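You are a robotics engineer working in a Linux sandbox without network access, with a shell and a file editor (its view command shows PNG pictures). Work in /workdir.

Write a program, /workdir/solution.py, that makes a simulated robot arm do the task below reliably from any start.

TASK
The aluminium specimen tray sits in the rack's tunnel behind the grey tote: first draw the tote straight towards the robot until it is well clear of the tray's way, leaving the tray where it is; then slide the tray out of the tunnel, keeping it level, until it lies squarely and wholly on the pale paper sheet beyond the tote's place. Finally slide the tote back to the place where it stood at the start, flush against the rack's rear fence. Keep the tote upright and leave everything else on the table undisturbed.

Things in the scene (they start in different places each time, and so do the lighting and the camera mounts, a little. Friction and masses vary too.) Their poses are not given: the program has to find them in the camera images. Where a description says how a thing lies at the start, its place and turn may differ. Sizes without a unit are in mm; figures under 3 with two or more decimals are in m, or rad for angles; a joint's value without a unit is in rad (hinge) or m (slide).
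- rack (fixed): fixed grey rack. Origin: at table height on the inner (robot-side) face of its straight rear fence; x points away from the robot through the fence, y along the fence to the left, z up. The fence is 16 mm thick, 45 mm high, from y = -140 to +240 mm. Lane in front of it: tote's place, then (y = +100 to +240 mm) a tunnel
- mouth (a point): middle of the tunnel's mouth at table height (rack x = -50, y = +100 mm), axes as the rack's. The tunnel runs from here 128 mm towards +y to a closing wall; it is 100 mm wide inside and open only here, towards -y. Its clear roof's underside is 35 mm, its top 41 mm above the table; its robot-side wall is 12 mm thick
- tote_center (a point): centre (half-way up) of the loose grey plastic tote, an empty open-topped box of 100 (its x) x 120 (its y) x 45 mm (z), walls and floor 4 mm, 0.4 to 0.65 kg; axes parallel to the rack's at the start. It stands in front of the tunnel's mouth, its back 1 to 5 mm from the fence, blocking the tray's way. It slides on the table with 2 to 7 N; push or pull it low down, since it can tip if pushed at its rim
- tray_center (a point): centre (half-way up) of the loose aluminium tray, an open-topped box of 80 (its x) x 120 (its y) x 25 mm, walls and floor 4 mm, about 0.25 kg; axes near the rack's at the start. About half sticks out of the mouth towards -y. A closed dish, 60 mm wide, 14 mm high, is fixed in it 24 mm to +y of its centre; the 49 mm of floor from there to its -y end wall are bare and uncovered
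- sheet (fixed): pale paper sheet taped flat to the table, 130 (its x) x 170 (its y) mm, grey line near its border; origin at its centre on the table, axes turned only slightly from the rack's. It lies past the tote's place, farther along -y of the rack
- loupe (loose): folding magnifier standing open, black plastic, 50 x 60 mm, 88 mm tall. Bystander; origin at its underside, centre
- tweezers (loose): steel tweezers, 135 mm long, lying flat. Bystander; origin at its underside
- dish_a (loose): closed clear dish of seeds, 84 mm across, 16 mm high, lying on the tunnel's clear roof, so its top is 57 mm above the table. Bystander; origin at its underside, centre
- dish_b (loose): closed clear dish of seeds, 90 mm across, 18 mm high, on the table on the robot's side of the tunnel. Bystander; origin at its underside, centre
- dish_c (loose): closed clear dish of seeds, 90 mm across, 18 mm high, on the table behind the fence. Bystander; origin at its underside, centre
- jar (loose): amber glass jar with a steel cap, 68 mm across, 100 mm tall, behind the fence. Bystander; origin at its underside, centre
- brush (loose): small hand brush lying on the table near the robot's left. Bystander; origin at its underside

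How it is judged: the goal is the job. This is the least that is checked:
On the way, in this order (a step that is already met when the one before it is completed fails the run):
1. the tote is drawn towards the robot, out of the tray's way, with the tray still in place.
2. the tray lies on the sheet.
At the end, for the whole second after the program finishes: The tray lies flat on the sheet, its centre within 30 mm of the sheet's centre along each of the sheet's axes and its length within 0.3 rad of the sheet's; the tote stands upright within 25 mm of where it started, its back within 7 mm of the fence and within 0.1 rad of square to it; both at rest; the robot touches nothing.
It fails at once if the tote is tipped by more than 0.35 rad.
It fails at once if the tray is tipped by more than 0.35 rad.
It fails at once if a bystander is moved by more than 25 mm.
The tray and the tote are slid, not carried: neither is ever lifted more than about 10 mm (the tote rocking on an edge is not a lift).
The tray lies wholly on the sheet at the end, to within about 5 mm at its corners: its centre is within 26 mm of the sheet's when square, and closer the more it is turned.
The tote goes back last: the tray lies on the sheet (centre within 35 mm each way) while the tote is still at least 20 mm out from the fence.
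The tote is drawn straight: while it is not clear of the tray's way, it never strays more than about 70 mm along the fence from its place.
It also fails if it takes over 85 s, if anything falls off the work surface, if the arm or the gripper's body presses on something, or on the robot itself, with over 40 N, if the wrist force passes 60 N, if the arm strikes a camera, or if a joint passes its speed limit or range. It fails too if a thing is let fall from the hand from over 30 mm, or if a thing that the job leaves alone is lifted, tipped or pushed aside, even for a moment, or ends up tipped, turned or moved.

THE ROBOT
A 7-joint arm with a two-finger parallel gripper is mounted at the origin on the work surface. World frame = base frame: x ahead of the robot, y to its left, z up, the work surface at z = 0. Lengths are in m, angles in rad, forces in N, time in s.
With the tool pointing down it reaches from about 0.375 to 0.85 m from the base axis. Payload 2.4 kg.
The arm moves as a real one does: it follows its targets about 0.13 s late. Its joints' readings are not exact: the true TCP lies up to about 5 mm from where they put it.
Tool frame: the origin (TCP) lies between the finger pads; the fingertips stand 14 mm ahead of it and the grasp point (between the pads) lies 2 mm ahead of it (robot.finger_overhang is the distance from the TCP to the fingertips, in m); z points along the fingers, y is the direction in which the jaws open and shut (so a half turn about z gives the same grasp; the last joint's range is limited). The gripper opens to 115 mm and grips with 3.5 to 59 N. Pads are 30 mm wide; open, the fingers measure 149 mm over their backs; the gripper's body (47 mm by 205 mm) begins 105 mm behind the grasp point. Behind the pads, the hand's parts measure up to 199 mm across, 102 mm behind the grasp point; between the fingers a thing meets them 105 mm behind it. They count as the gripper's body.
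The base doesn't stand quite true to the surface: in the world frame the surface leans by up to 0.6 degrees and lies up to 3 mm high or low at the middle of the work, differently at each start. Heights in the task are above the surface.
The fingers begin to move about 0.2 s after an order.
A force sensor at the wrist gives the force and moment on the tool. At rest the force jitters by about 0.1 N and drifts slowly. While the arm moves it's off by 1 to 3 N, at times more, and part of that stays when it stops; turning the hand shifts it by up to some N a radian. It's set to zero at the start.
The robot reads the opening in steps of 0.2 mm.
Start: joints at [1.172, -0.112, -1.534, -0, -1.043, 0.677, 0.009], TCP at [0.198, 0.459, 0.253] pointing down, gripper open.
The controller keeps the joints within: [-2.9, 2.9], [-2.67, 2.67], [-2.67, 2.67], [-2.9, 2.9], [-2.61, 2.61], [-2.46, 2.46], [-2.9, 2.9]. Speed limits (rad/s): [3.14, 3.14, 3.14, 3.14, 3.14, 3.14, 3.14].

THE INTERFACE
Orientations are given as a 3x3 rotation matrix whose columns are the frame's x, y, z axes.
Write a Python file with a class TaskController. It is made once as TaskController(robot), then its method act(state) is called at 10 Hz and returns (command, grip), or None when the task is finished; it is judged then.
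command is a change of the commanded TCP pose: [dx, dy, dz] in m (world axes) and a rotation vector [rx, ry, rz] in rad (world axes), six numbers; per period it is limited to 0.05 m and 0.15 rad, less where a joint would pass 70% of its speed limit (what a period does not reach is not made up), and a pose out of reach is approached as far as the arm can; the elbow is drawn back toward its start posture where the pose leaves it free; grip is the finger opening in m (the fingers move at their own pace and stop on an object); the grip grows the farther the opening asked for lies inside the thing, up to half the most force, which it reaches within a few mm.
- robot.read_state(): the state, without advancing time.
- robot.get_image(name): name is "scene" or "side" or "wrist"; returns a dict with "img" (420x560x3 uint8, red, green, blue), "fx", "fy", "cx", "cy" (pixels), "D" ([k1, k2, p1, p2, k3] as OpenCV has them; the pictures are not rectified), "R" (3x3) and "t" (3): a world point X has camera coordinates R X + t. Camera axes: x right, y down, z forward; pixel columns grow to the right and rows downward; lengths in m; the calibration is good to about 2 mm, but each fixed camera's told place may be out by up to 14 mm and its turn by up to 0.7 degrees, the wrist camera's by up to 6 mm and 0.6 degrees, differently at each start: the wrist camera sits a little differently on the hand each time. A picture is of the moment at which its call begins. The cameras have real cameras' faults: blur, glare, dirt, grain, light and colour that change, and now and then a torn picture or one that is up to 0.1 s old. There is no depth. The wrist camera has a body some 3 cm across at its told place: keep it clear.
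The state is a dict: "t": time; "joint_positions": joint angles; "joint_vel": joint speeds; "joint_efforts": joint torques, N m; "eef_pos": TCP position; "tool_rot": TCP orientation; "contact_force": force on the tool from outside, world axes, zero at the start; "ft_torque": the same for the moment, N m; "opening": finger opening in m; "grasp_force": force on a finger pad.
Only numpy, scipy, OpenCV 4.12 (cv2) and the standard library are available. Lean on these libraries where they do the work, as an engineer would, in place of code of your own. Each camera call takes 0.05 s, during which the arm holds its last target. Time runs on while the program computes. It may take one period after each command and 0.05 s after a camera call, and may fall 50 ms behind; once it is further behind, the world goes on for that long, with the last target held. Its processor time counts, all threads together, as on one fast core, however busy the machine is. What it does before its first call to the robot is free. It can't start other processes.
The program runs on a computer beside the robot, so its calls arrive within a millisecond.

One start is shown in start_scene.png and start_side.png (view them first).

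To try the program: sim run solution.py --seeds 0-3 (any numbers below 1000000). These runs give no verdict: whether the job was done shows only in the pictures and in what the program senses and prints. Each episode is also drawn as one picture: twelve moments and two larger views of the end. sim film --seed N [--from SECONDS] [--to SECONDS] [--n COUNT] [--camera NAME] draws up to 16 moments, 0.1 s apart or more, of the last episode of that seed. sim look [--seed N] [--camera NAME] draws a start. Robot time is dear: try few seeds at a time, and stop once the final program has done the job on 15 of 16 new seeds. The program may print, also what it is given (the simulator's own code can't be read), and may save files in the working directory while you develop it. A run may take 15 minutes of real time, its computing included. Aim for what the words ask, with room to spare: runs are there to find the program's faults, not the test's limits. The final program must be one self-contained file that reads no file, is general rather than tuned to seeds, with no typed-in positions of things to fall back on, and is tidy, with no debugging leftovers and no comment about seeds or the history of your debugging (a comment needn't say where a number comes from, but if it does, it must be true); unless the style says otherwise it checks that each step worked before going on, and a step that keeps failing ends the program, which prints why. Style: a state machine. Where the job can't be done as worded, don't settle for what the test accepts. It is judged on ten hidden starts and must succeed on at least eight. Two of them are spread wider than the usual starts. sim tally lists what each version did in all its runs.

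View /workdir/start_scene.png

View /workdir/start_side.png

```bash
cd /workdir; ls -la; sim --help; sim run --help; sim look --help; sim film --help; nproc; python3 -V
```

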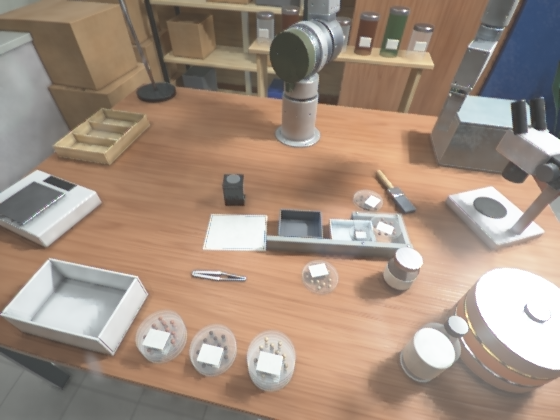

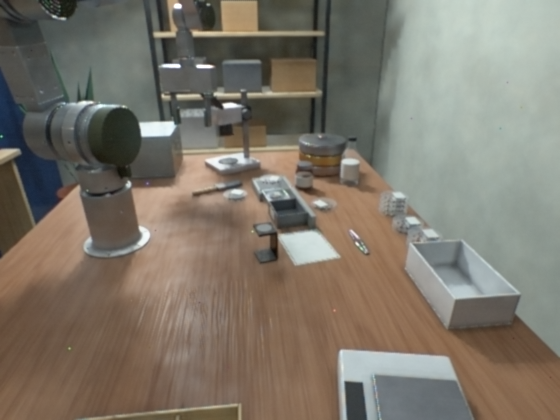

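```text
total 536
drwxr-xr-x  3 agent agent   4096 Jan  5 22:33 .
drwxr-xr-x 23 root  root    4096 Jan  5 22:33 ..
drwxr-xr-x  2 agent agent   4096 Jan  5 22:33 pics
-rw-r--r--  1 agent agent 284975 Jan  1  1970 start_scene.png
-rw-r--r--  1 agent agent 247869 Jan  1  1970 start_side.png
usage: sim [-h] {run,look,film,tally} ...

positional arguments:
  {run,look,film,tally}

options:
  -h, --help            show this help message and exit
usage: sim run [-h] [--seeds SEEDS] [--film] program

positional arguments:
  program

options:
  -h, --help     show this help message and exit
  --seeds SEEDS
  --film
usage: sim look [-h] [--seed SEED] [--camera CAMERA]

options:
  -h, --help       show this help message and exit
  --seed SEED
  --camera CAMERA
usage: sim film [-h] [--seed SEED] [--from START] [--to STOP] [--n N]
                [--camera CAMERA]

options:
  -h, --help       show this help message and exit
  --seed SEED
  --from START
  --to STOP
  --n N
  --camera CAMERA
4
Python 3.13.15
```

```bash
cd /workdir; for s in 1 2 3 4 5 6; do sim look --seed $s --camera scene; done; sim look --seed 1 --camera wrist; ls pics; python3 -c "import cv2, scipy, numpy; print(cv2.__version__, scipy.__version__, numpy.__version__)"; python3 -c "import matplotlib"
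```

```text
picture: /workdir/pics/look_1.png
picture: /workdir/pics/look_2.png
picture: /workdir/pics/look_3.png
picture: /workdir/pics/look_4.png
picture: /workdir/pics/look_5.png
picture: /workdir/pics/look_6.png
picture: /workdir/pics/look_7.png
look_1.png
look_2.png
look_3.png
look_4.png
look_5.png
look_6.png
look_7.png
4.12.0 1.16.1 2.3.5
Traceback (most recent call last):
  File "<string>", line 1, in <module>
    import matplotlib
ModuleNotFoundError: No module named 'matplotlib'
```

```bash
cd /workdir; python3 -c "
import cv2,numpy as np
I=[cv2.imread(f'pics/look_{i}.png') for i in range(1,8)]
print([i.shape for i in I])
cv2.imwrite('m.png',np.vstack([np.hstack(I[:3]),np.hstack(I[3:6])]))"
```

View /workdir/m.png

View /workdir/pics/look_7.png

```text
[(420, 560, 3), (420, 560, 3), (420, 560, 3), (420, 560, 3), (420, 560, 3), (420, 560, 3), (420, 560, 3)]
```

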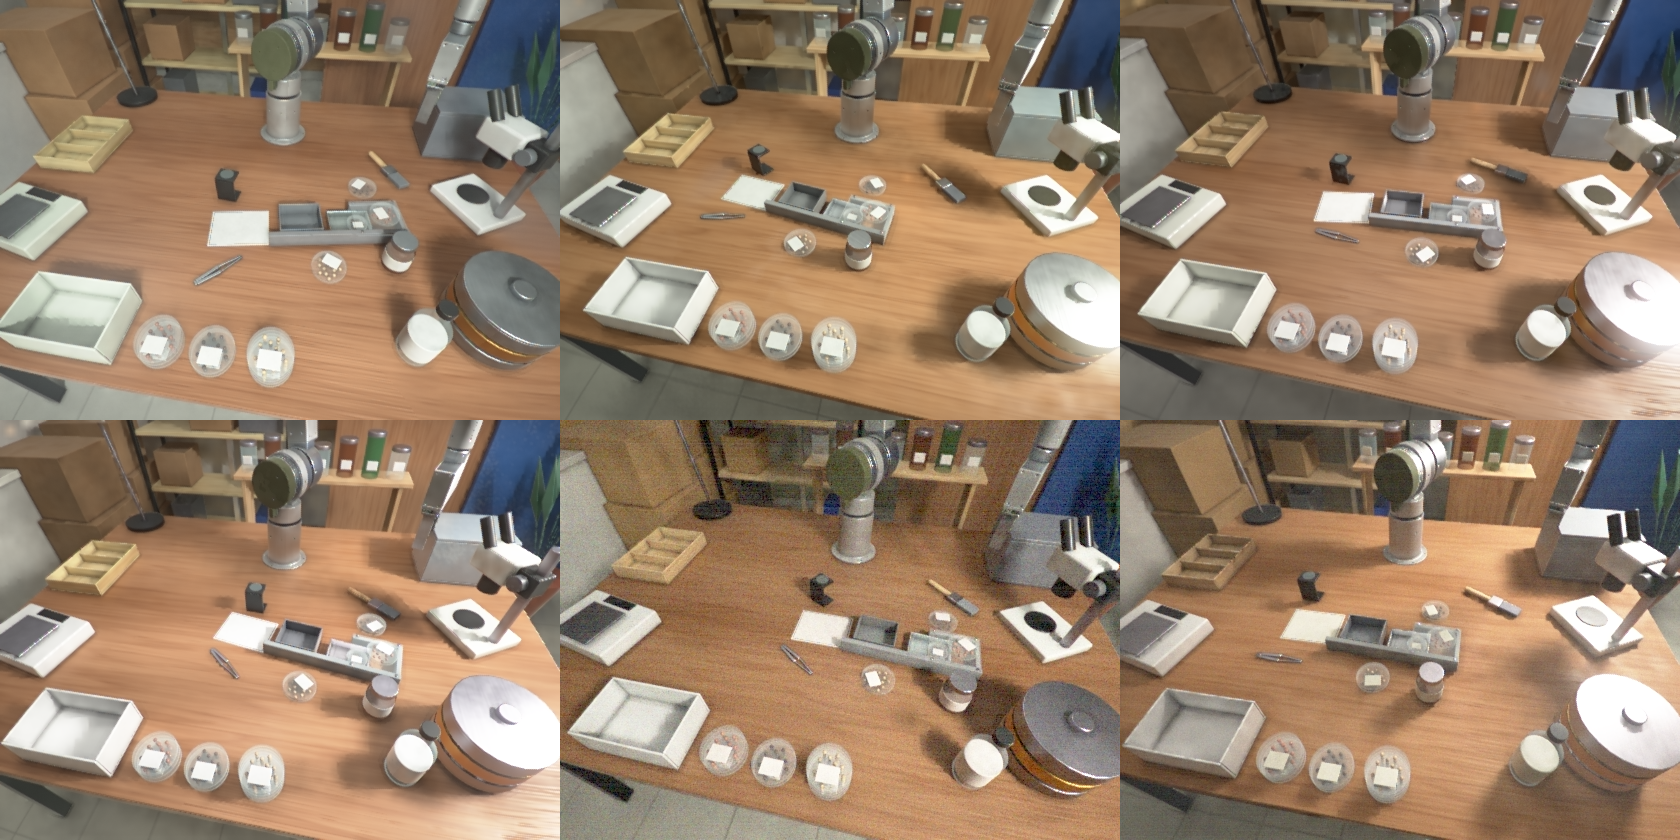

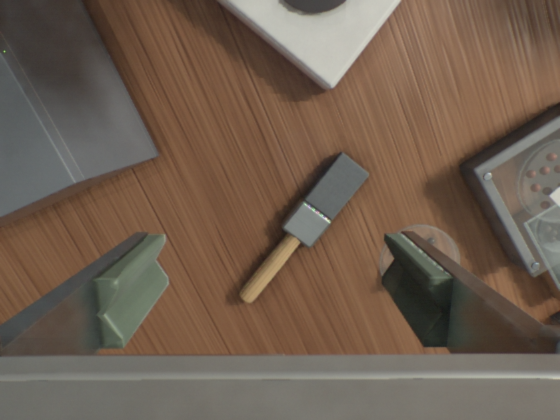

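```bash
cd /workdir; mkdir -p d; cat > p0.py <<'E'
import numpy as np, pickle
np.set_printoptions(precision=4,suppress=True)
class TaskController:
    def __init__(s,r):
        s.r=r
        st=r.read_state(); print(st); print([a for a in dir(r) if not a.startswith('_')], r.finger_overhang)
        o={}
        for n in ('scene','side','wrist'):
            c=r.get_image(n); o[n]=c
            print(n,{k:v for k,v in c.items() if k!='img'}, -np.array(c['R']).T@c['t'])
        R=np.array(st['tool_rot'])
        print(R.T@(-np.array(c['R']).T@c['t']-st['eef_pos']), R.T@np.array(c['R']).T)
        pickle.dump(o,open('d/p0.pkl','wb'))
    def act(s,st): return None
E
sim run p0.py --seeds 1
```

```text
seed 1: ran (1.45 s)
  peaks (forces smoothed over 0.04 s; joint_speed as a share of its limit): {'wrist_N': 1.09, 'joint_speed': 0.01}
  printed:
    {'t': 0.0, 'joint_positions': array([ 1.1719, -0.1067, -1.5443, -0.    , -1.0454,  0.6767,  0.0088]), 'joint_vel': array([-0.0074,  0.0199, -0.0226,  0.0045, -0.0085,  0.0069,  0.0021]), 'joint_efforts': array([ -0.298 , -33.5405,  39.0467,  -4.0284,   2.7215,   0.127 ,
             0.0048]), 'eef_pos': array([0.196 , 0.4538, 0.244 ]), 'tool_rot': array([[-0.3964, -0.918 , -0.007 ],
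           [-0.9179,  0.3965, -0.0168],
           [ 0.0182, -0.0002, -0.9998]]), 'contact_force': array([0., 0., 0.]), 'ft_torque': array([ 0.003 , -0.0069,  0.002 ]), 'grasp_force': 0.0, 'opening': 0.11532}
    ['PlanningError', 'finger_overhang', 'get_image', 'read_state'] 0.014
    scene {'fx': 296.39750000000004, 'fy': 295.5925, 'cx': 276.90125, 'cy': 203.38375, 'D': array([ 0.057, -0.05 ,  0.   ,  0.   ,  0.   ]), 'R': array([[-0.1453,  0.9893,  0.011 ],
           [ 0.698 ,  0.1104, -0.7075],
           [-0.7012, -0.0951, -0.7066]]), 't': array([ 0.0251, -0.303 ,  1.2276])} [1.0759 0.1253 0.6528]
    side {'fx': 374.24333333333334, 'fy': 374.24333333333334, 'cx': 279.5, 'cy': 209.5, 'D': array([-0.05,  0.06,  0.  ,  0.  ,  0.  ]), 'R': array([[ 0.9927, -0.1151, -0.036 ],
           [-0.0837, -0.4425, -0.8929],
           [ 0.0868,  0.8894, -0.4489]]), 't': array([-0.469 ,  0.0964,  1.0992])} [ 0.3782 -0.9889  0.5626]
    wrist {'fx': 379.24833333333333, 'fy': 380.24000000000007, 'cx': 279.5, 'cy': 209.5, 'D': array([-0.0454,  0.055 ,  0.    ,  0.    ,  0.    ]), 'R': array([[ 0.9183, -0.3959,  0.0001],
           [-0.3851, -0.8932,  0.2319],
           [-0.0918, -0.213 , -0.9727]]), 't': array([0.0011, 0.4506, 0.54  ])} [0.2221 0.5179 0.4207]
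    [-0.066   0.0015 -0.178 ] [[-0.0006  0.9768  0.2142]
     [-1.     -0.0006 -0.    ]
     [ 0.0001 -0.2142  0.9768]]
1 run
```

```bash
cd /workdir; cat > p1.py <<'E'
import numpy as np, pickle, time
from scipy.spatial.transform import Rotation as Ro
np.set_printoptions(precision=4,suppress=True,linewidth=200)
def down(a):
    c,s=np.cos(a),np.sin(a)
    return np.array([[-c,-s,0],[-s,c,0],[0,0,-1.]])
class TaskController:
    def __init__(s,r):
        s.r=r; s.g=s.run(); s.o={'w':[],'log':[]}
    def go(s,p,a,T,hold=10):
        p0=s.p.copy(); R0=s.R.copy(); rv=Ro.from_matrix(down(a)@R0.T).as_rotvec(); n=int(T*10); u0=0
        for i in range(1,n+1):
            u=i/n; u=u*u*(3-2*u)
            s.p=p0+(np.array(p)-p0)*u
            yield np.r_[(np.array(p)-p0)*(u-u0), rv*(u-u0)]
            u0=u
        s.R=down(a)
        for i in range(hold): yield np.zeros(6)
        st=s.st
        print(round(st['t'],1),s.p,st['eef_pos']-s.p,Ro.from_matrix(st['tool_rot']@s.R.T).as_rotvec(),st['contact_force'],st['joint_positions'])
    def shot(s):
        c=s.r.get_image('wrist'); c['st']=s.r.read_state(); s.o['w'].append(c)
    def run(s):
        s.p=np.array(s.st['eef_pos']); s.R=np.array(s.st['tool_rot']); s.grip=.115
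        print(s.p)
        for n in ('scene','side'): s.o[n]=s.r.get_image(n)
        yield from s.go([.5,0,.22],0,3); s.shot()
        yield from s.go([.5,.08,.13],0,1.2); s.shot()
        yield from s.go([.5,-.15,.13],0,1.5); s.shot()
        yield from s.go([.53,-.03,.15],1.57,2); s.shot()
        yield from s.go([.53,.03,.15],-1.57,3.5); s.shot()
        s.grip=.02
        yield from s.go([.38,0,.13],-1.57,1.5); s.shot()
        s.o['side2']=s.r.get_image('side')
        yield from s.go([.30,0,.13],-1.57,1.5)
        pickle.dump(s.o,open(f'd/p1_{int(s.o["scene"]["img"].sum())}.pkl','wb'))
    def act(s,st):
        s.st=st
        c=next(s.g,None)
        s.o['log'].append((st,s.p.copy()))
        return None if c is None else (c,s.grip)
E
sim run p1.py --seeds 1-2; sim run p1.py --seeds 5; ls -lt d
```

```text
seed 1: ran (22.95 s)
  peaks (forces smoothed over 0.04 s; joint_speed as a share of its limit): {'wrist_N': 1.25, 'joint_speed': 0.45}
  printed:
    [0.196  0.4538 0.244 ]
    4.1 [0.5  0.   0.22] [0.0022 0.0052 0.0085] [ 0.0002 -0.018  -0.0002] [-5.305  -0.1833 -0.6145] [ 0.0192 -0.1228 -1.591  -0.0002 -1.0278  0.6275  0.0194]
    6.3 [0.5  0.08 0.13] [0.0022 0.0052 0.0085] [ 0.0001 -0.0182 -0.0001] [-5.3887 -0.4724 -0.5021] [ 0.1796 -0.0638 -1.7143 -0.0031 -0.9606  0.5125  0.1799]
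    8.9 [ 0.5  -0.15  0.13] [0.0023 0.0053 0.0085] [ 0.0004 -0.0182 -0.0002] [-5.3078 -0.3297 -0.3769] [-0.2769 -0.0261 -1.6794  0.0054 -0.9455  0.5254 -0.2772]
    11.9 [ 0.53 -0.03  0.15] [0.0022 0.0053 0.0085] [ 0.0184  0.0003 -0.0001] [ 1.2756  0.9153 -0.4372] [-0.054   0.0102 -1.6042  0.0184 -0.9506  0.5779 -1.6248]
    16.5 [0.53 0.03 0.15] [0.0019 0.0052 0.0085] [-0.0182  0.0005 -0.0002] [-6.9001  5.956  -0.476 ] [ 0.0901  0.0122 -1.6034 -0.0181 -0.951   0.5771  1.661 ]
    19.1 [0.38 0.   0.13] [0.0023 0.0052 0.0084] [-0.0181 -0.0004 -0.0001] [-6.6088  6.0444 -0.4022] [ 0.0477 -0.4182 -1.997  -0.0181 -1.1269  0.4363  1.618 ]
    21.6 [0.3  0.   0.13] [0.0021 0.0051 0.0084] [-0.0184 -0.0003 -0.0002] [-6.6807  6.0396 -0.3231] [ 0.0608 -0.682  -2.158  -0.0184 -1.2737  0.3927  1.6292]
seed 2: ran (22.95 s)
  peaks (forces smoothed over 0.04 s; joint_speed as a share of its limit): {'wrist_N': 1.23, 'joint_speed': 0.45}
  printed:
    [0.1955 0.4541 0.244 ]
    4.1 [0.5  0.   0.22] [0.0027 0.0048 0.0085] [-0.0013 -0.018  -0.0003] [-1.6933 -1.1091 -0.2083] [ 0.02   -0.1212 -1.5896 -0.0017 -1.0272  0.628   0.0201]
    6.3 [0.5  0.08 0.13] [0.0028 0.005  0.0086] [-0.0012 -0.0182 -0.0001] [-1.68   -0.9863 -0.2147] [ 0.1802 -0.0621 -1.7127 -0.0045 -0.9601  0.5132  0.1807]
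    8.9 [ 0.5  -0.15  0.13] [0.0028 0.005  0.0086] [-0.001  -0.0182 -0.0002] [-1.6578 -1.0113 -0.4299] [-0.2759 -0.0249 -1.6782  0.004  -0.9449  0.5256 -0.276 ]
    11.9 [ 0.53 -0.03  0.15] [0.0027 0.0051 0.0086] [ 0.0183 -0.001  -0.0001] [ 0.0725  0.336  -0.025 ] [-0.0545  0.0102 -1.6042  0.0184 -0.95    0.5771 -1.6253]
    16.5 [0.53 0.03 0.15] [0.0026 0.0049 0.0085] [-0.0182  0.0017 -0.0002] [-3.2226  0.7436 -0.271 ] [ 0.0893  0.0152 -1.6004 -0.0179 -0.9504  0.579   1.6603]
    19.1 [0.38 0.   0.13] [0.0028 0.0048 0.0084] [-0.0184  0.0011 -0.0002] [-3.2253  0.8962 -0.2526] [ 0.0468 -0.4147 -1.9944 -0.0184 -1.126   0.4378  1.6172]
    21.6 [0.3  0.   0.13] [0.0027 0.0048 0.0085] [-0.0183  0.0012 -0.0002] [-3.2864  0.7288 -0.2408] [ 0.0596 -0.6781 -2.1558 -0.0183 -1.272   0.3942  1.6281]
seed 1 drawn, picture: /workdir/pics/film_3_1.png
seed 2 drawn, picture: /workdir/pics/film_3_2.png
2 run
seed 5: ran (22.95 s)
  peaks (forces smoothed over 0.04 s; joint_speed as a share of its limit): {'wrist_N': 1.18, 'joint_speed': 0.45}
  printed:
    [0.1971 0.4578 0.2494]
    4.1 [0.5  0.   0.22] [0.0012 0.0011 0.0031] [-0.0016 -0.008  -0.0003] [ 2.5866 -0.8304  0.0704] [ 0.0125 -0.1135 -1.5927 -0.0017 -1.0261  0.6283  0.0126]
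    6.3 [0.5  0.08 0.13] [0.0012 0.0012 0.0031] [-0.0014 -0.0083 -0.0001] [ 2.8498 -0.9329 -0.1318] [ 0.1719 -0.0534 -1.7148 -0.0028 -0.9586  0.5137  0.1723]
    8.9 [ 0.5  -0.15  0.13] [0.0012 0.0012 0.0031] [-0.0014 -0.0082 -0.0002] [ 2.7299 -0.6987  0.0336] [-0.2811 -0.0117 -1.676   0.001  -0.9417  0.5274 -0.2809]
    11.9 [ 0.53 -0.03  0.15] [0.0013 0.0013 0.0033] [ 0.0082 -0.0017 -0.0001] [-0.864  -0.839  -0.0461] [-0.053   0.0088 -1.6161  0.0083 -0.9475  0.568  -1.6233]
    16.5 [0.53 0.03 0.15] [0.001  0.0012 0.0031] [-0.0082  0.0018 -0.0002] [ 2.7189 -4.5123 -0.0269] [ 0.074   0.0126 -1.6131 -0.0081 -0.9485  0.5698  1.6446]
    19.1 [0.38 0.   0.13] [0.0012 0.001  0.003 ] [-0.0085  0.0012 -0.0003] [ 2.7232 -4.4431  0.0078] [ 0.0248 -0.4169 -2.0064 -0.0085 -1.124   0.4294  1.5953]
    21.6 [0.3  0.   0.13] [0.0011 0.0011 0.003 ] [-0.0085  0.0012 -0.0002] [ 2.8452 -4.5066  0.0529] [ 0.0317 -0.6822 -2.1685 -0.0084 -1.2718  0.3849  1.6012]
seed 5 drawn, picture: /workdir/pics/film_4_5.png
1 run
total 21092
-rw-r--r-- 1 agent agent 6490965 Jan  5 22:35 p1_87834036.pkl
-rw-r--r-- 1 agent agent 6490965 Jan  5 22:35 p1_89478634.pkl
-rw-r--r-- 1 agent agent 6490965 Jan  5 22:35 p1_90099444.pkl
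-rw-r--r-- 1 agent agent 2117999 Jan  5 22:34 p0.pkl
```

```bash
cd /workdir; python3 -c "
import cv2,numpy as np,pickle,glob
for k,f in enumerate(sorted(glob.glob('d/p1_*'))):
    o=pickle.load(open(f,'rb'))
    I=[c['img'][...,::-1] for c in o['w']]
    cv2.imwrite(f'm{k}.png',np.vstack([np.hstack(I[:3]),np.hstack(I[3:6])]))
np.set_printoptions(precision=4,suppress=True,linewidth=200)
for st,p in o['log'][:5]+o['log'][36:66]+o['log'][160:180]: print(round(st['t'],2),p,st['eef_pos'],st['contact_force'],st['opening'])
cv2.imwrite('m.png',cv2.resize(o['side2']['img'][:260,130:420,::-1],None,fx=4,fy=4,interpolation=cv2.INTER_CUBIC))
"
```

View /workdir/m0.png

View /workdir/m1.png

View /workdir/m2.png

View /workdir/m.png

```text
0.0 [0.197  0.4523 0.2439] [0.196  0.4538 0.244 ] [0. 0. 0.] 0.11532
0.2 [0.1999 0.448  0.2437] [0.196  0.4536 0.2438] [ 0.015  -0.0262 -0.2141] 0.11532
0.3 [0.2046 0.4411 0.2433] [0.1962 0.4535 0.244 ] [-0.7592  0.6839 -1.0112] 0.11532
0.4 [0.2108 0.4317 0.2428] [0.2003 0.4528 0.2485] [-0.2131  0.484   0.5148] 0.11501
0.5 [0.2186 0.4202 0.2422] [0.2056 0.4476 0.2512] [-0.5111  1.1859  0.4548] 0.11501
3.7 [0.5  0.   0.22] [0.5022 0.0053 0.2287] [-5.3156 -0.4174 -0.5559] 0.11501
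3.8 [0.5  0.   0.22] [0.5021 0.0052 0.2284] [-5.2138 -0.1993 -0.6834] 0.11501
3.9 [0.5  0.   0.22] [0.5022 0.0052 0.2285] [-5.3886 -0.1845 -0.5413] 0.11501
4.0 [0.5  0.   0.22] [0.5022 0.0052 0.2284] [-5.2781 -0.1605 -0.5829] 0.11501
4.1 [0.5    0.0016 0.2182] [0.5022 0.0052 0.2285] [-5.305  -0.1833 -0.6145] 0.11501
4.25 [0.5    0.0059 0.2133] [0.5022 0.0052 0.2284] [-5.4075 -0.3182 -0.5973] 0.11501
4.35 [0.5    0.0125 0.2059] [0.5028 0.0052 0.2285] [-5.3683 -0.5923 -0.132 ] 0.11501
4.45 [0.5    0.0207 0.1967] [0.504  0.0085 0.2259] [-5.1786 -0.7849  0.9929] 0.11501
4.55 [0.5    0.0301 0.1861] [0.5031 0.0152 0.2172] [-4.1859 -0.8256  0.3507] 0.11501
4.65 [0.5   0.04  0.175] [0.5025 0.0241 0.2071] [-4.336  -1.2219  0.0166] 0.11501
4.75 [0.5    0.0499 0.1639] [0.5024 0.034  0.1964] [-4.8007 -0.4165  0.075 ] 0.11501
4.85 [0.5    0.0593 0.1533] [0.5022 0.0443 0.1852] [-4.7415 -0.1958 -0.1674] 0.11501
4.95 [0.5    0.0675 0.1441] [0.5021 0.0545 0.174 ] [-5.9614 -1.004  -0.6854] 0.11501
5.05 [0.5    0.0741 0.1367] [0.5019 0.0641 0.1633] [-6.0747 -0.4542 -0.6889] 0.11501
5.15 [0.5    0.0784 0.1318] [0.5019 0.0724 0.1539] [-5.0881 -0.4981 -0.3082] 0.11501
5.25 [0.5  0.08 0.13] [0.5019 0.0787 0.1463] [-5.2204  0.3062 -1.7038] 0.11501
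5.35 [0.5  0.08 0.13] [0.5018 0.0831 0.1411] [-5.3291 -0.5813 -0.7061] 0.11501
5.45 [0.5  0.08 0.13] [0.5019 0.0849 0.1389] [-5.1612 -0.2852 -0.7762] 0.11501
5.55 [0.5  0.08 0.13] [0.5024 0.0851 0.1388] [-5.0689 -0.5113 -0.2256] 0.11501
5.65 [0.5  0.08 0.13] [0.5025 0.0851 0.1388] [-5.2042 -0.4053 -0.5967] 0.11501
5.75 [0.5  0.08 0.13] [0.5026 0.0851 0.1388] [-5.2097 -0.1735 -0.3993] 0.11501
5.85 [0.5  0.08 0.13] [0.5025 0.0851 0.1388] [-5.3158 -0.3986 -0.4078] 0.11501
5.95 [0.5  0.08 0.13] [0.5023 0.085  0.1386] [-5.5259 -0.3656 -0.509 ] 0.11501
6.05 [0.5  0.08 0.13] [0.5022 0.085  0.1385] [-5.3314 -0.4421 -0.3685] 0.11501
6.15 [0.5  0.08 0.13] [0.5023 0.085  0.1385] [-5.3163 -0.3748 -0.3696] 0.11501
6.25 [0.5  0.08 0.13] [0.5022 0.0852 0.1385] [-5.3556 -0.1761 -0.2825] 0.11501
6.35 [0.5    0.0771 0.13  ] [0.5022 0.0852 0.1385] [-5.3887 -0.4724 -0.5021] 0.11501
6.5 [0.5    0.0688 0.13  ] [0.5022 0.0853 0.1385] [-5.3532 -0.4449 -0.3203] 0.11501
6.6 [0.5    0.0561 0.13  ] [0.5018 0.0847 0.1379] [-5.4532  1.3334 -0.5194] 0.11501
6.7 [0.5    0.0397 0.13  ] [0.5019 0.077  0.1364] [-5.9557 -0.9653 -0.1424] 0.11501
16.3 [0.53 0.03 0.15] [0.5319 0.0352 0.1585] [-6.9004  6.0365 -0.4954] 0.11501
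16.4 [0.53 0.03 0.15] [0.5319 0.0352 0.1585] [-6.8281  5.9301 -0.5132] 0.11501
16.5 [0.5281 0.0296 0.1497] [0.5319 0.0352 0.1585] [-6.9001  5.956  -0.476 ] 0.11501
16.65 [0.5227 0.0285 0.149 ] [0.5319 0.0352 0.1584] [-6.8621  5.9913 -0.4521] 0.11501
16.75 [0.5144 0.0269 0.1479] [0.5319 0.0352 0.1584] [-6.0211  6.235  -0.1649] 0.11501
16.85 [0.5037 0.0247 0.1465] [0.5269 0.0348 0.1576] [-5.7177  6.094  -0.9009] 0.10726
16.95 [0.4911 0.0222 0.1448] [0.5182 0.0339 0.1565] [-6.3126  5.8404  0.4885] 0.09548
17.05 [0.4772 0.0194 0.143 ] [0.5077 0.0323 0.1556] [-6.2629  6.3072 -0.5941] 0.083235
17.15 [0.4625 0.0165 0.141 ] [0.4954 0.0296 0.1543] [-5.8385  6.8529 -0.7752] 0.070835
17.25 [0.4475 0.0135 0.139 ] [0.4819 0.0268 0.1528] [-6.746   5.9806 -1.0479] 0.058435
17.35 [0.4328 0.0106 0.137 ] [0.4675 0.0239 0.1511] [-6.7047  5.5534 -1.3985] 0.046035
17.45 [0.4189 0.0078 0.1352] [0.4527 0.0209 0.1493] [-6.6933  6.117   0.2643] 0.033635
17.55 [0.4063 0.0053 0.1335] [0.4381 0.0179 0.1476] [-6.3486  6.6393 -1.4499] 0.02263
17.65 [0.3956 0.0031 0.1321] [0.4241 0.015  0.1459] [-7.3957  5.6042 -0.5135] 0.020305
17.75 [0.3873 0.0015 0.131 ] [0.4115 0.0125 0.1443] [-7.4431  6.325  -0.0126] 0.019995
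17.85 [0.3819 0.0004 0.1303] [0.4005 0.0102 0.1429] [-6.5439  6.0517 -0.3654] 0.019995
17.95 [0.38 0.   0.13] [0.392  0.0083 0.1416] [-7.0772  6.0499 -0.7747] 0.019995
18.05 [0.38 0.   0.13] [0.3859 0.0067 0.1402] [-7.0059  6.2744 -0.4929] 0.019995
18.15 [0.38 0.   0.13] [0.3833 0.0058 0.1393] [-6.856   6.0276 -0.5199] 0.019995
18.25 [0.38 0.   0.13] [0.3828 0.0055 0.1388] [-6.5125  5.9029 -0.2606] 0.019995
```

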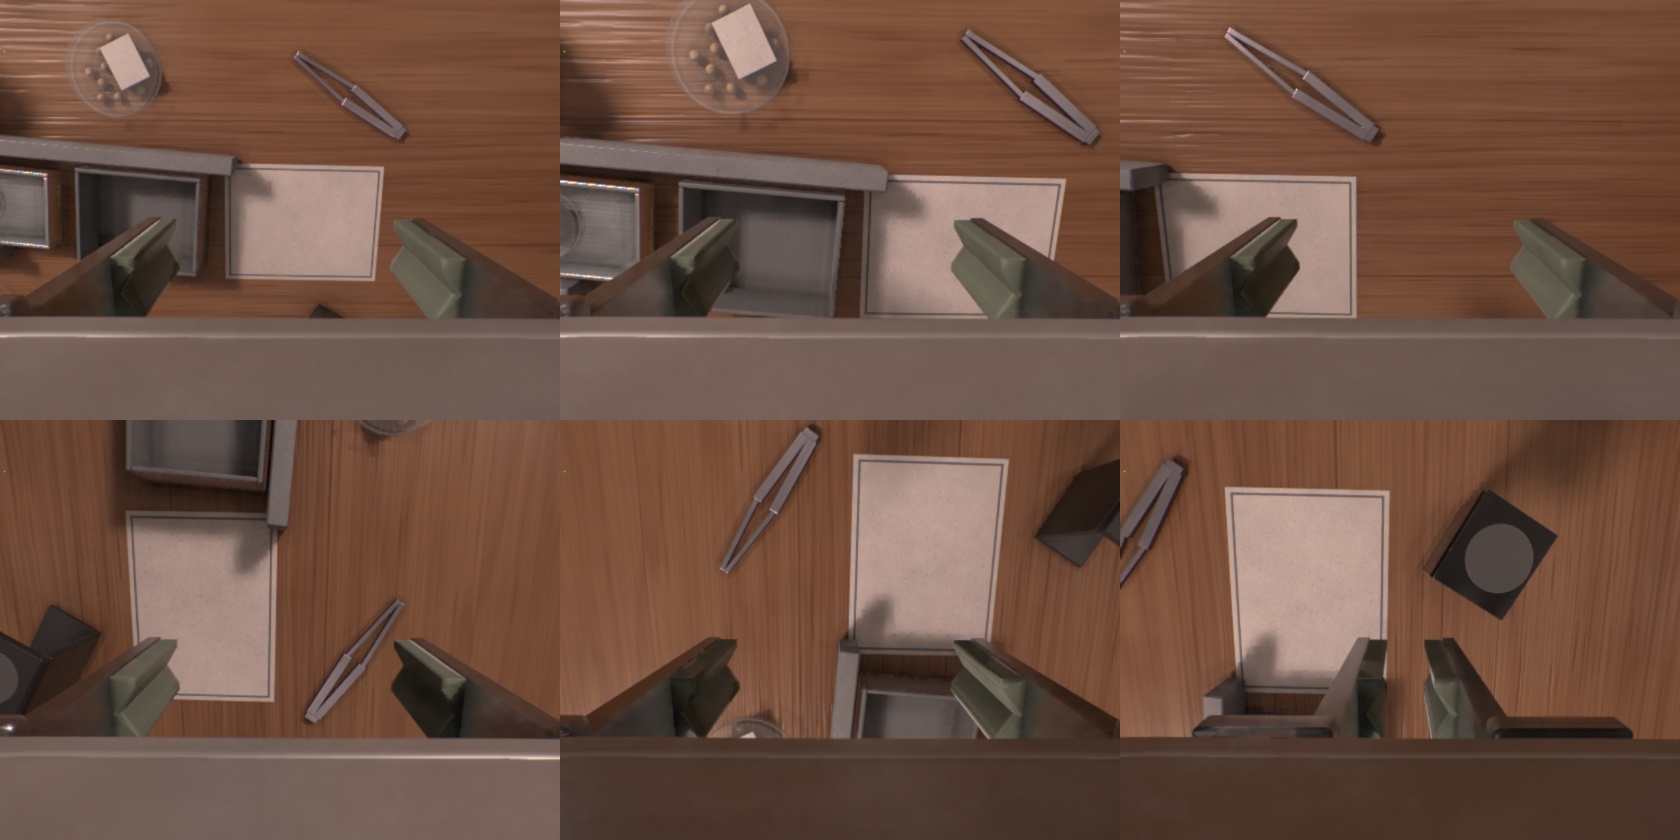

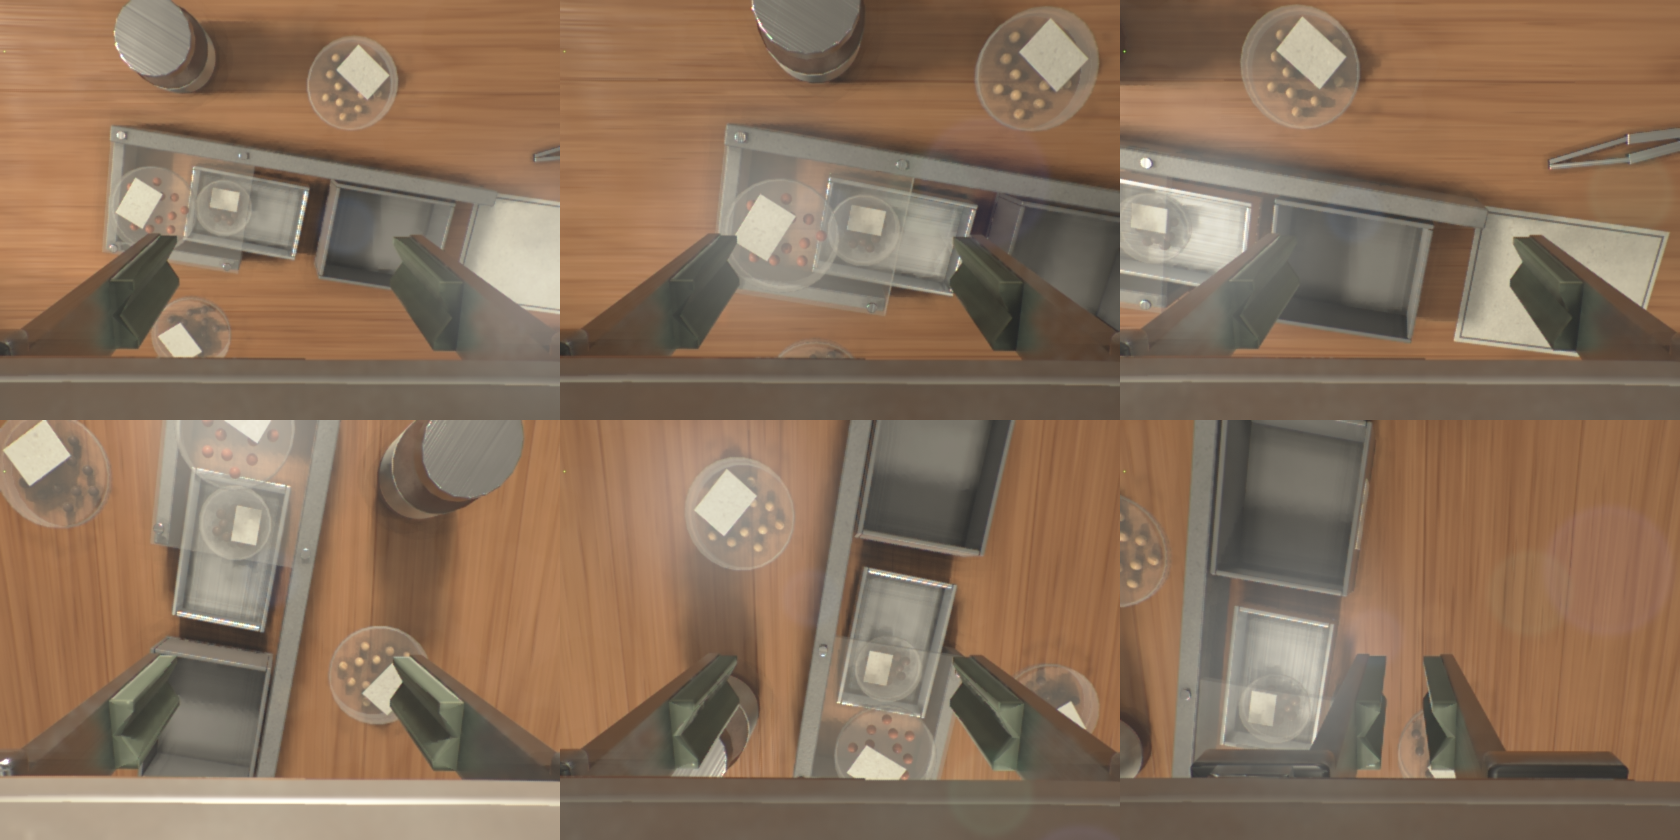

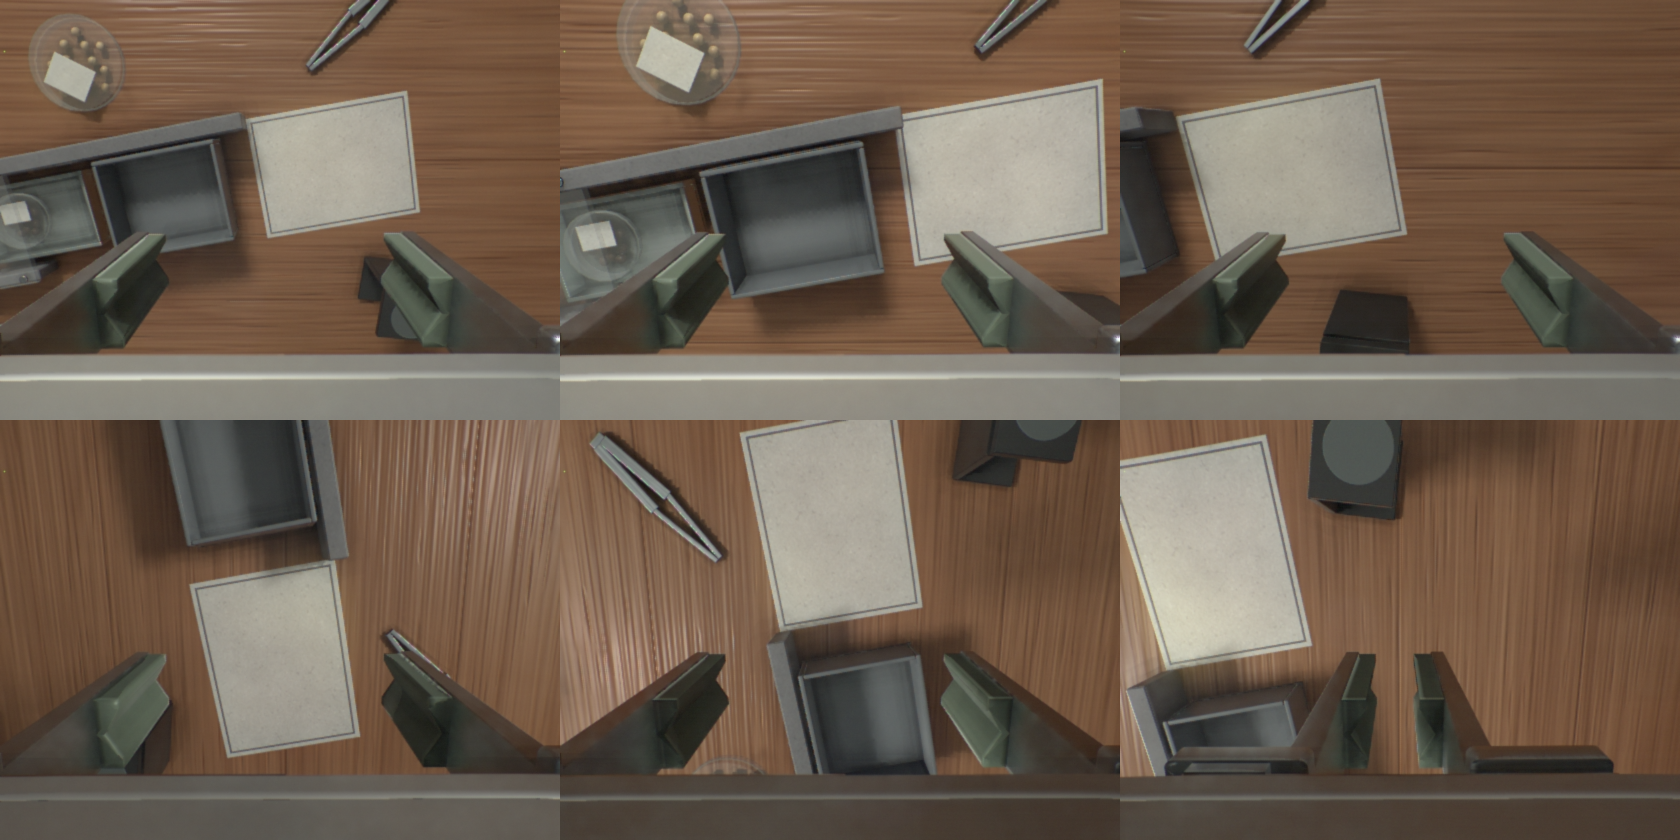

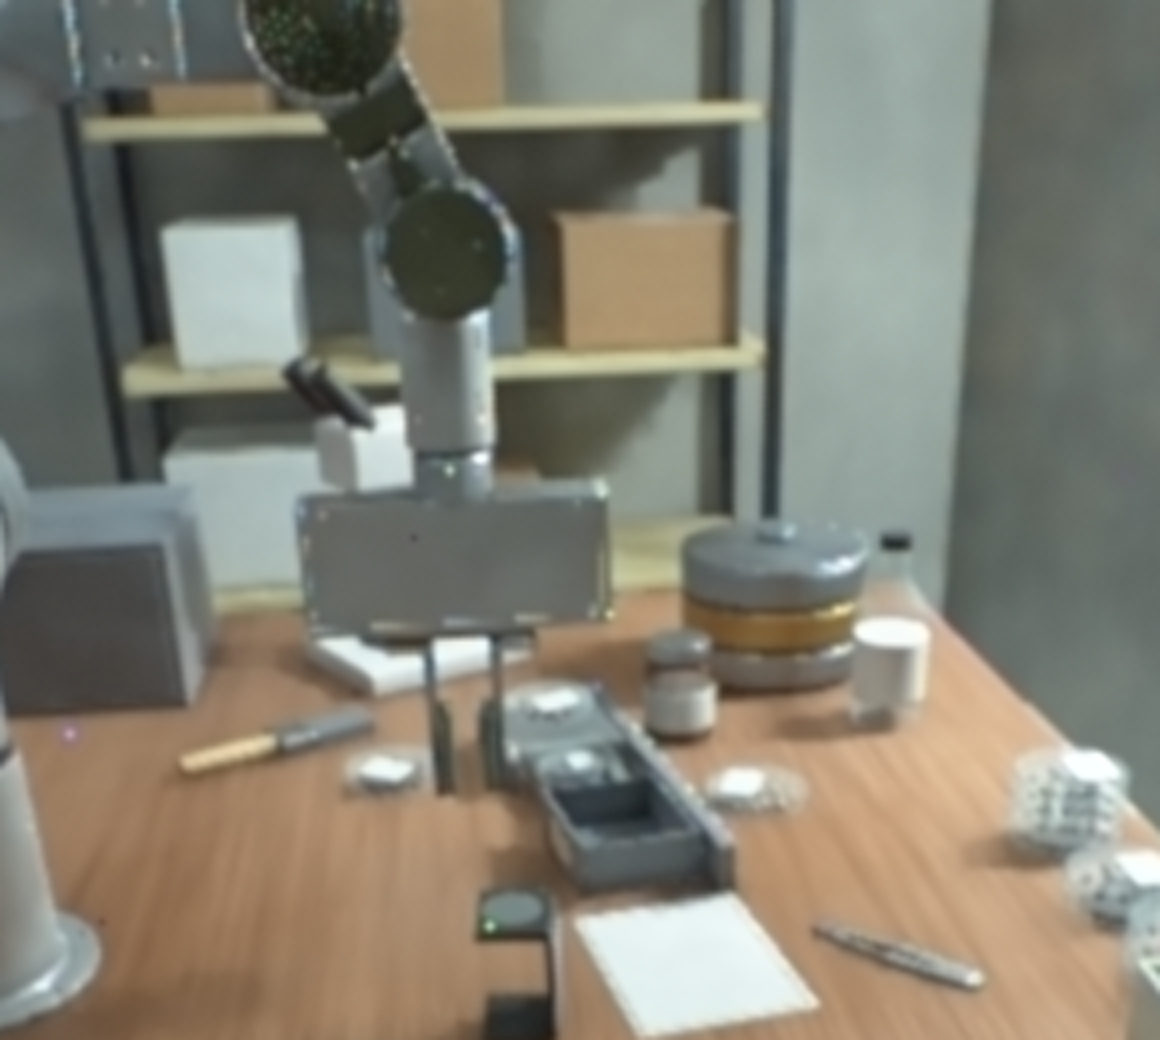

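```bash
cd /workdir; cat > p0.py <<'E'
import pickle
class TaskController:
    def __init__(s,r):
        o={n:r.get_image(n) for n in ('scene','side')}
        pickle.dump(o,open(f'd/p0_{int(o["scene"]["img"].sum())}.pkl','wb'))
    def act(s,st): return None
E
rm d/p0.pkl; sim run p0.py --seeds 10-21 | grep -c ran
cat > vis.py <<'E'
import cv2
import numpy as np
from scipy.optimize import least_squares
from scipy.spatial.transform import Rotation

def turn(yaw):
    return Rotation.from_euler("z", yaw).as_matrix()

class Frame:
    def __init__(self, x, y, yaw):
        self.xy, self.yaw = np.array([x, y], float), float(yaw)
        self.axes = turn(yaw)[:2, :2]
    def point(self, x, y):
        return self.xy + self.axes @ (x, y)
    def moved(self, x, y, yaw=0.0):
        return Frame(*self.point(x, y), self.yaw + yaw)
    def local(self, other):
        return np.append(self.axes.T @ (other.xy - self.xy), other.yaw - self.yaw)

class Picture:
    def __init__(self, shot):
        self.K = np.array([[shot["fx"], 0, shot["cx"]], [0, shot["fy"], shot["cy"]], [0, 0, 1]])
        self.R, self.t = np.array(shot["R"]), np.array(shot["t"])
        maps=cv2.initUndistortRectifyMap(self.K,np.array(shot["D"]),None,self.K,shot["img"].shape[1::-1],cv2.CV_32FC1)
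        self.rgb = cv2.remap(shot["img"].astype(np.float32),*maps,cv2.INTER_LINEAR,borderMode=cv2.BORDER_REPLICATE)
    def plan(self, layer, frame, height, half, step):
        nx,ny=np.round(np.array(half)/step).astype(int)
        o=np.append(frame.point(-nx*step,-ny*step),height)
        H=self.K@np.column_stack([self.R@turn(frame.yaw)[:,:2]*step,self.R@o+self.t])
        return cv2.warpPerspective(layer,H,(2*nx+1,2*ny+1),flags=cv2.INTER_LINEAR|cv2.WARP_INVERSE_MAP,borderMode=cv2.BORDER_REPLICATE)
E
cat > t0.py <<'E'
from vis import *
import pickle,glob
I=[]
for f in sorted(glob.glob('d/p*')):
    p=Picture(pickle.load(open(f,'rb'))['scene'])
    a=p.plan(p.rgb,Frame(.55,0,0),0,(.3,.5),.003)
    g=np.log((a[...,2]+10)/(a[...,0]+10)); g=(g-np.median(g))*300+60
    for x in (.4,.5,.6,.7): a[::4,int(round((x-.25)/.003))]=(0,255,0)
    I.append(np.hstack([a[...,::-1],np.dstack([g]*3)]))
I+=[I[0]*0]*(-len(I)%4)
cv2.imwrite('m.png',np.vstack([np.hstack(I[i:i+4]) for i in range(0,len(I),4)]))
E
python3 t0.py
```

View /workdir/m.png

```text
12
[ WARN:0@0.236] global loadsave.cpp:1063 imwrite_ Unsupported depth image for selected encoder is fallbacked to CV_8U.
```

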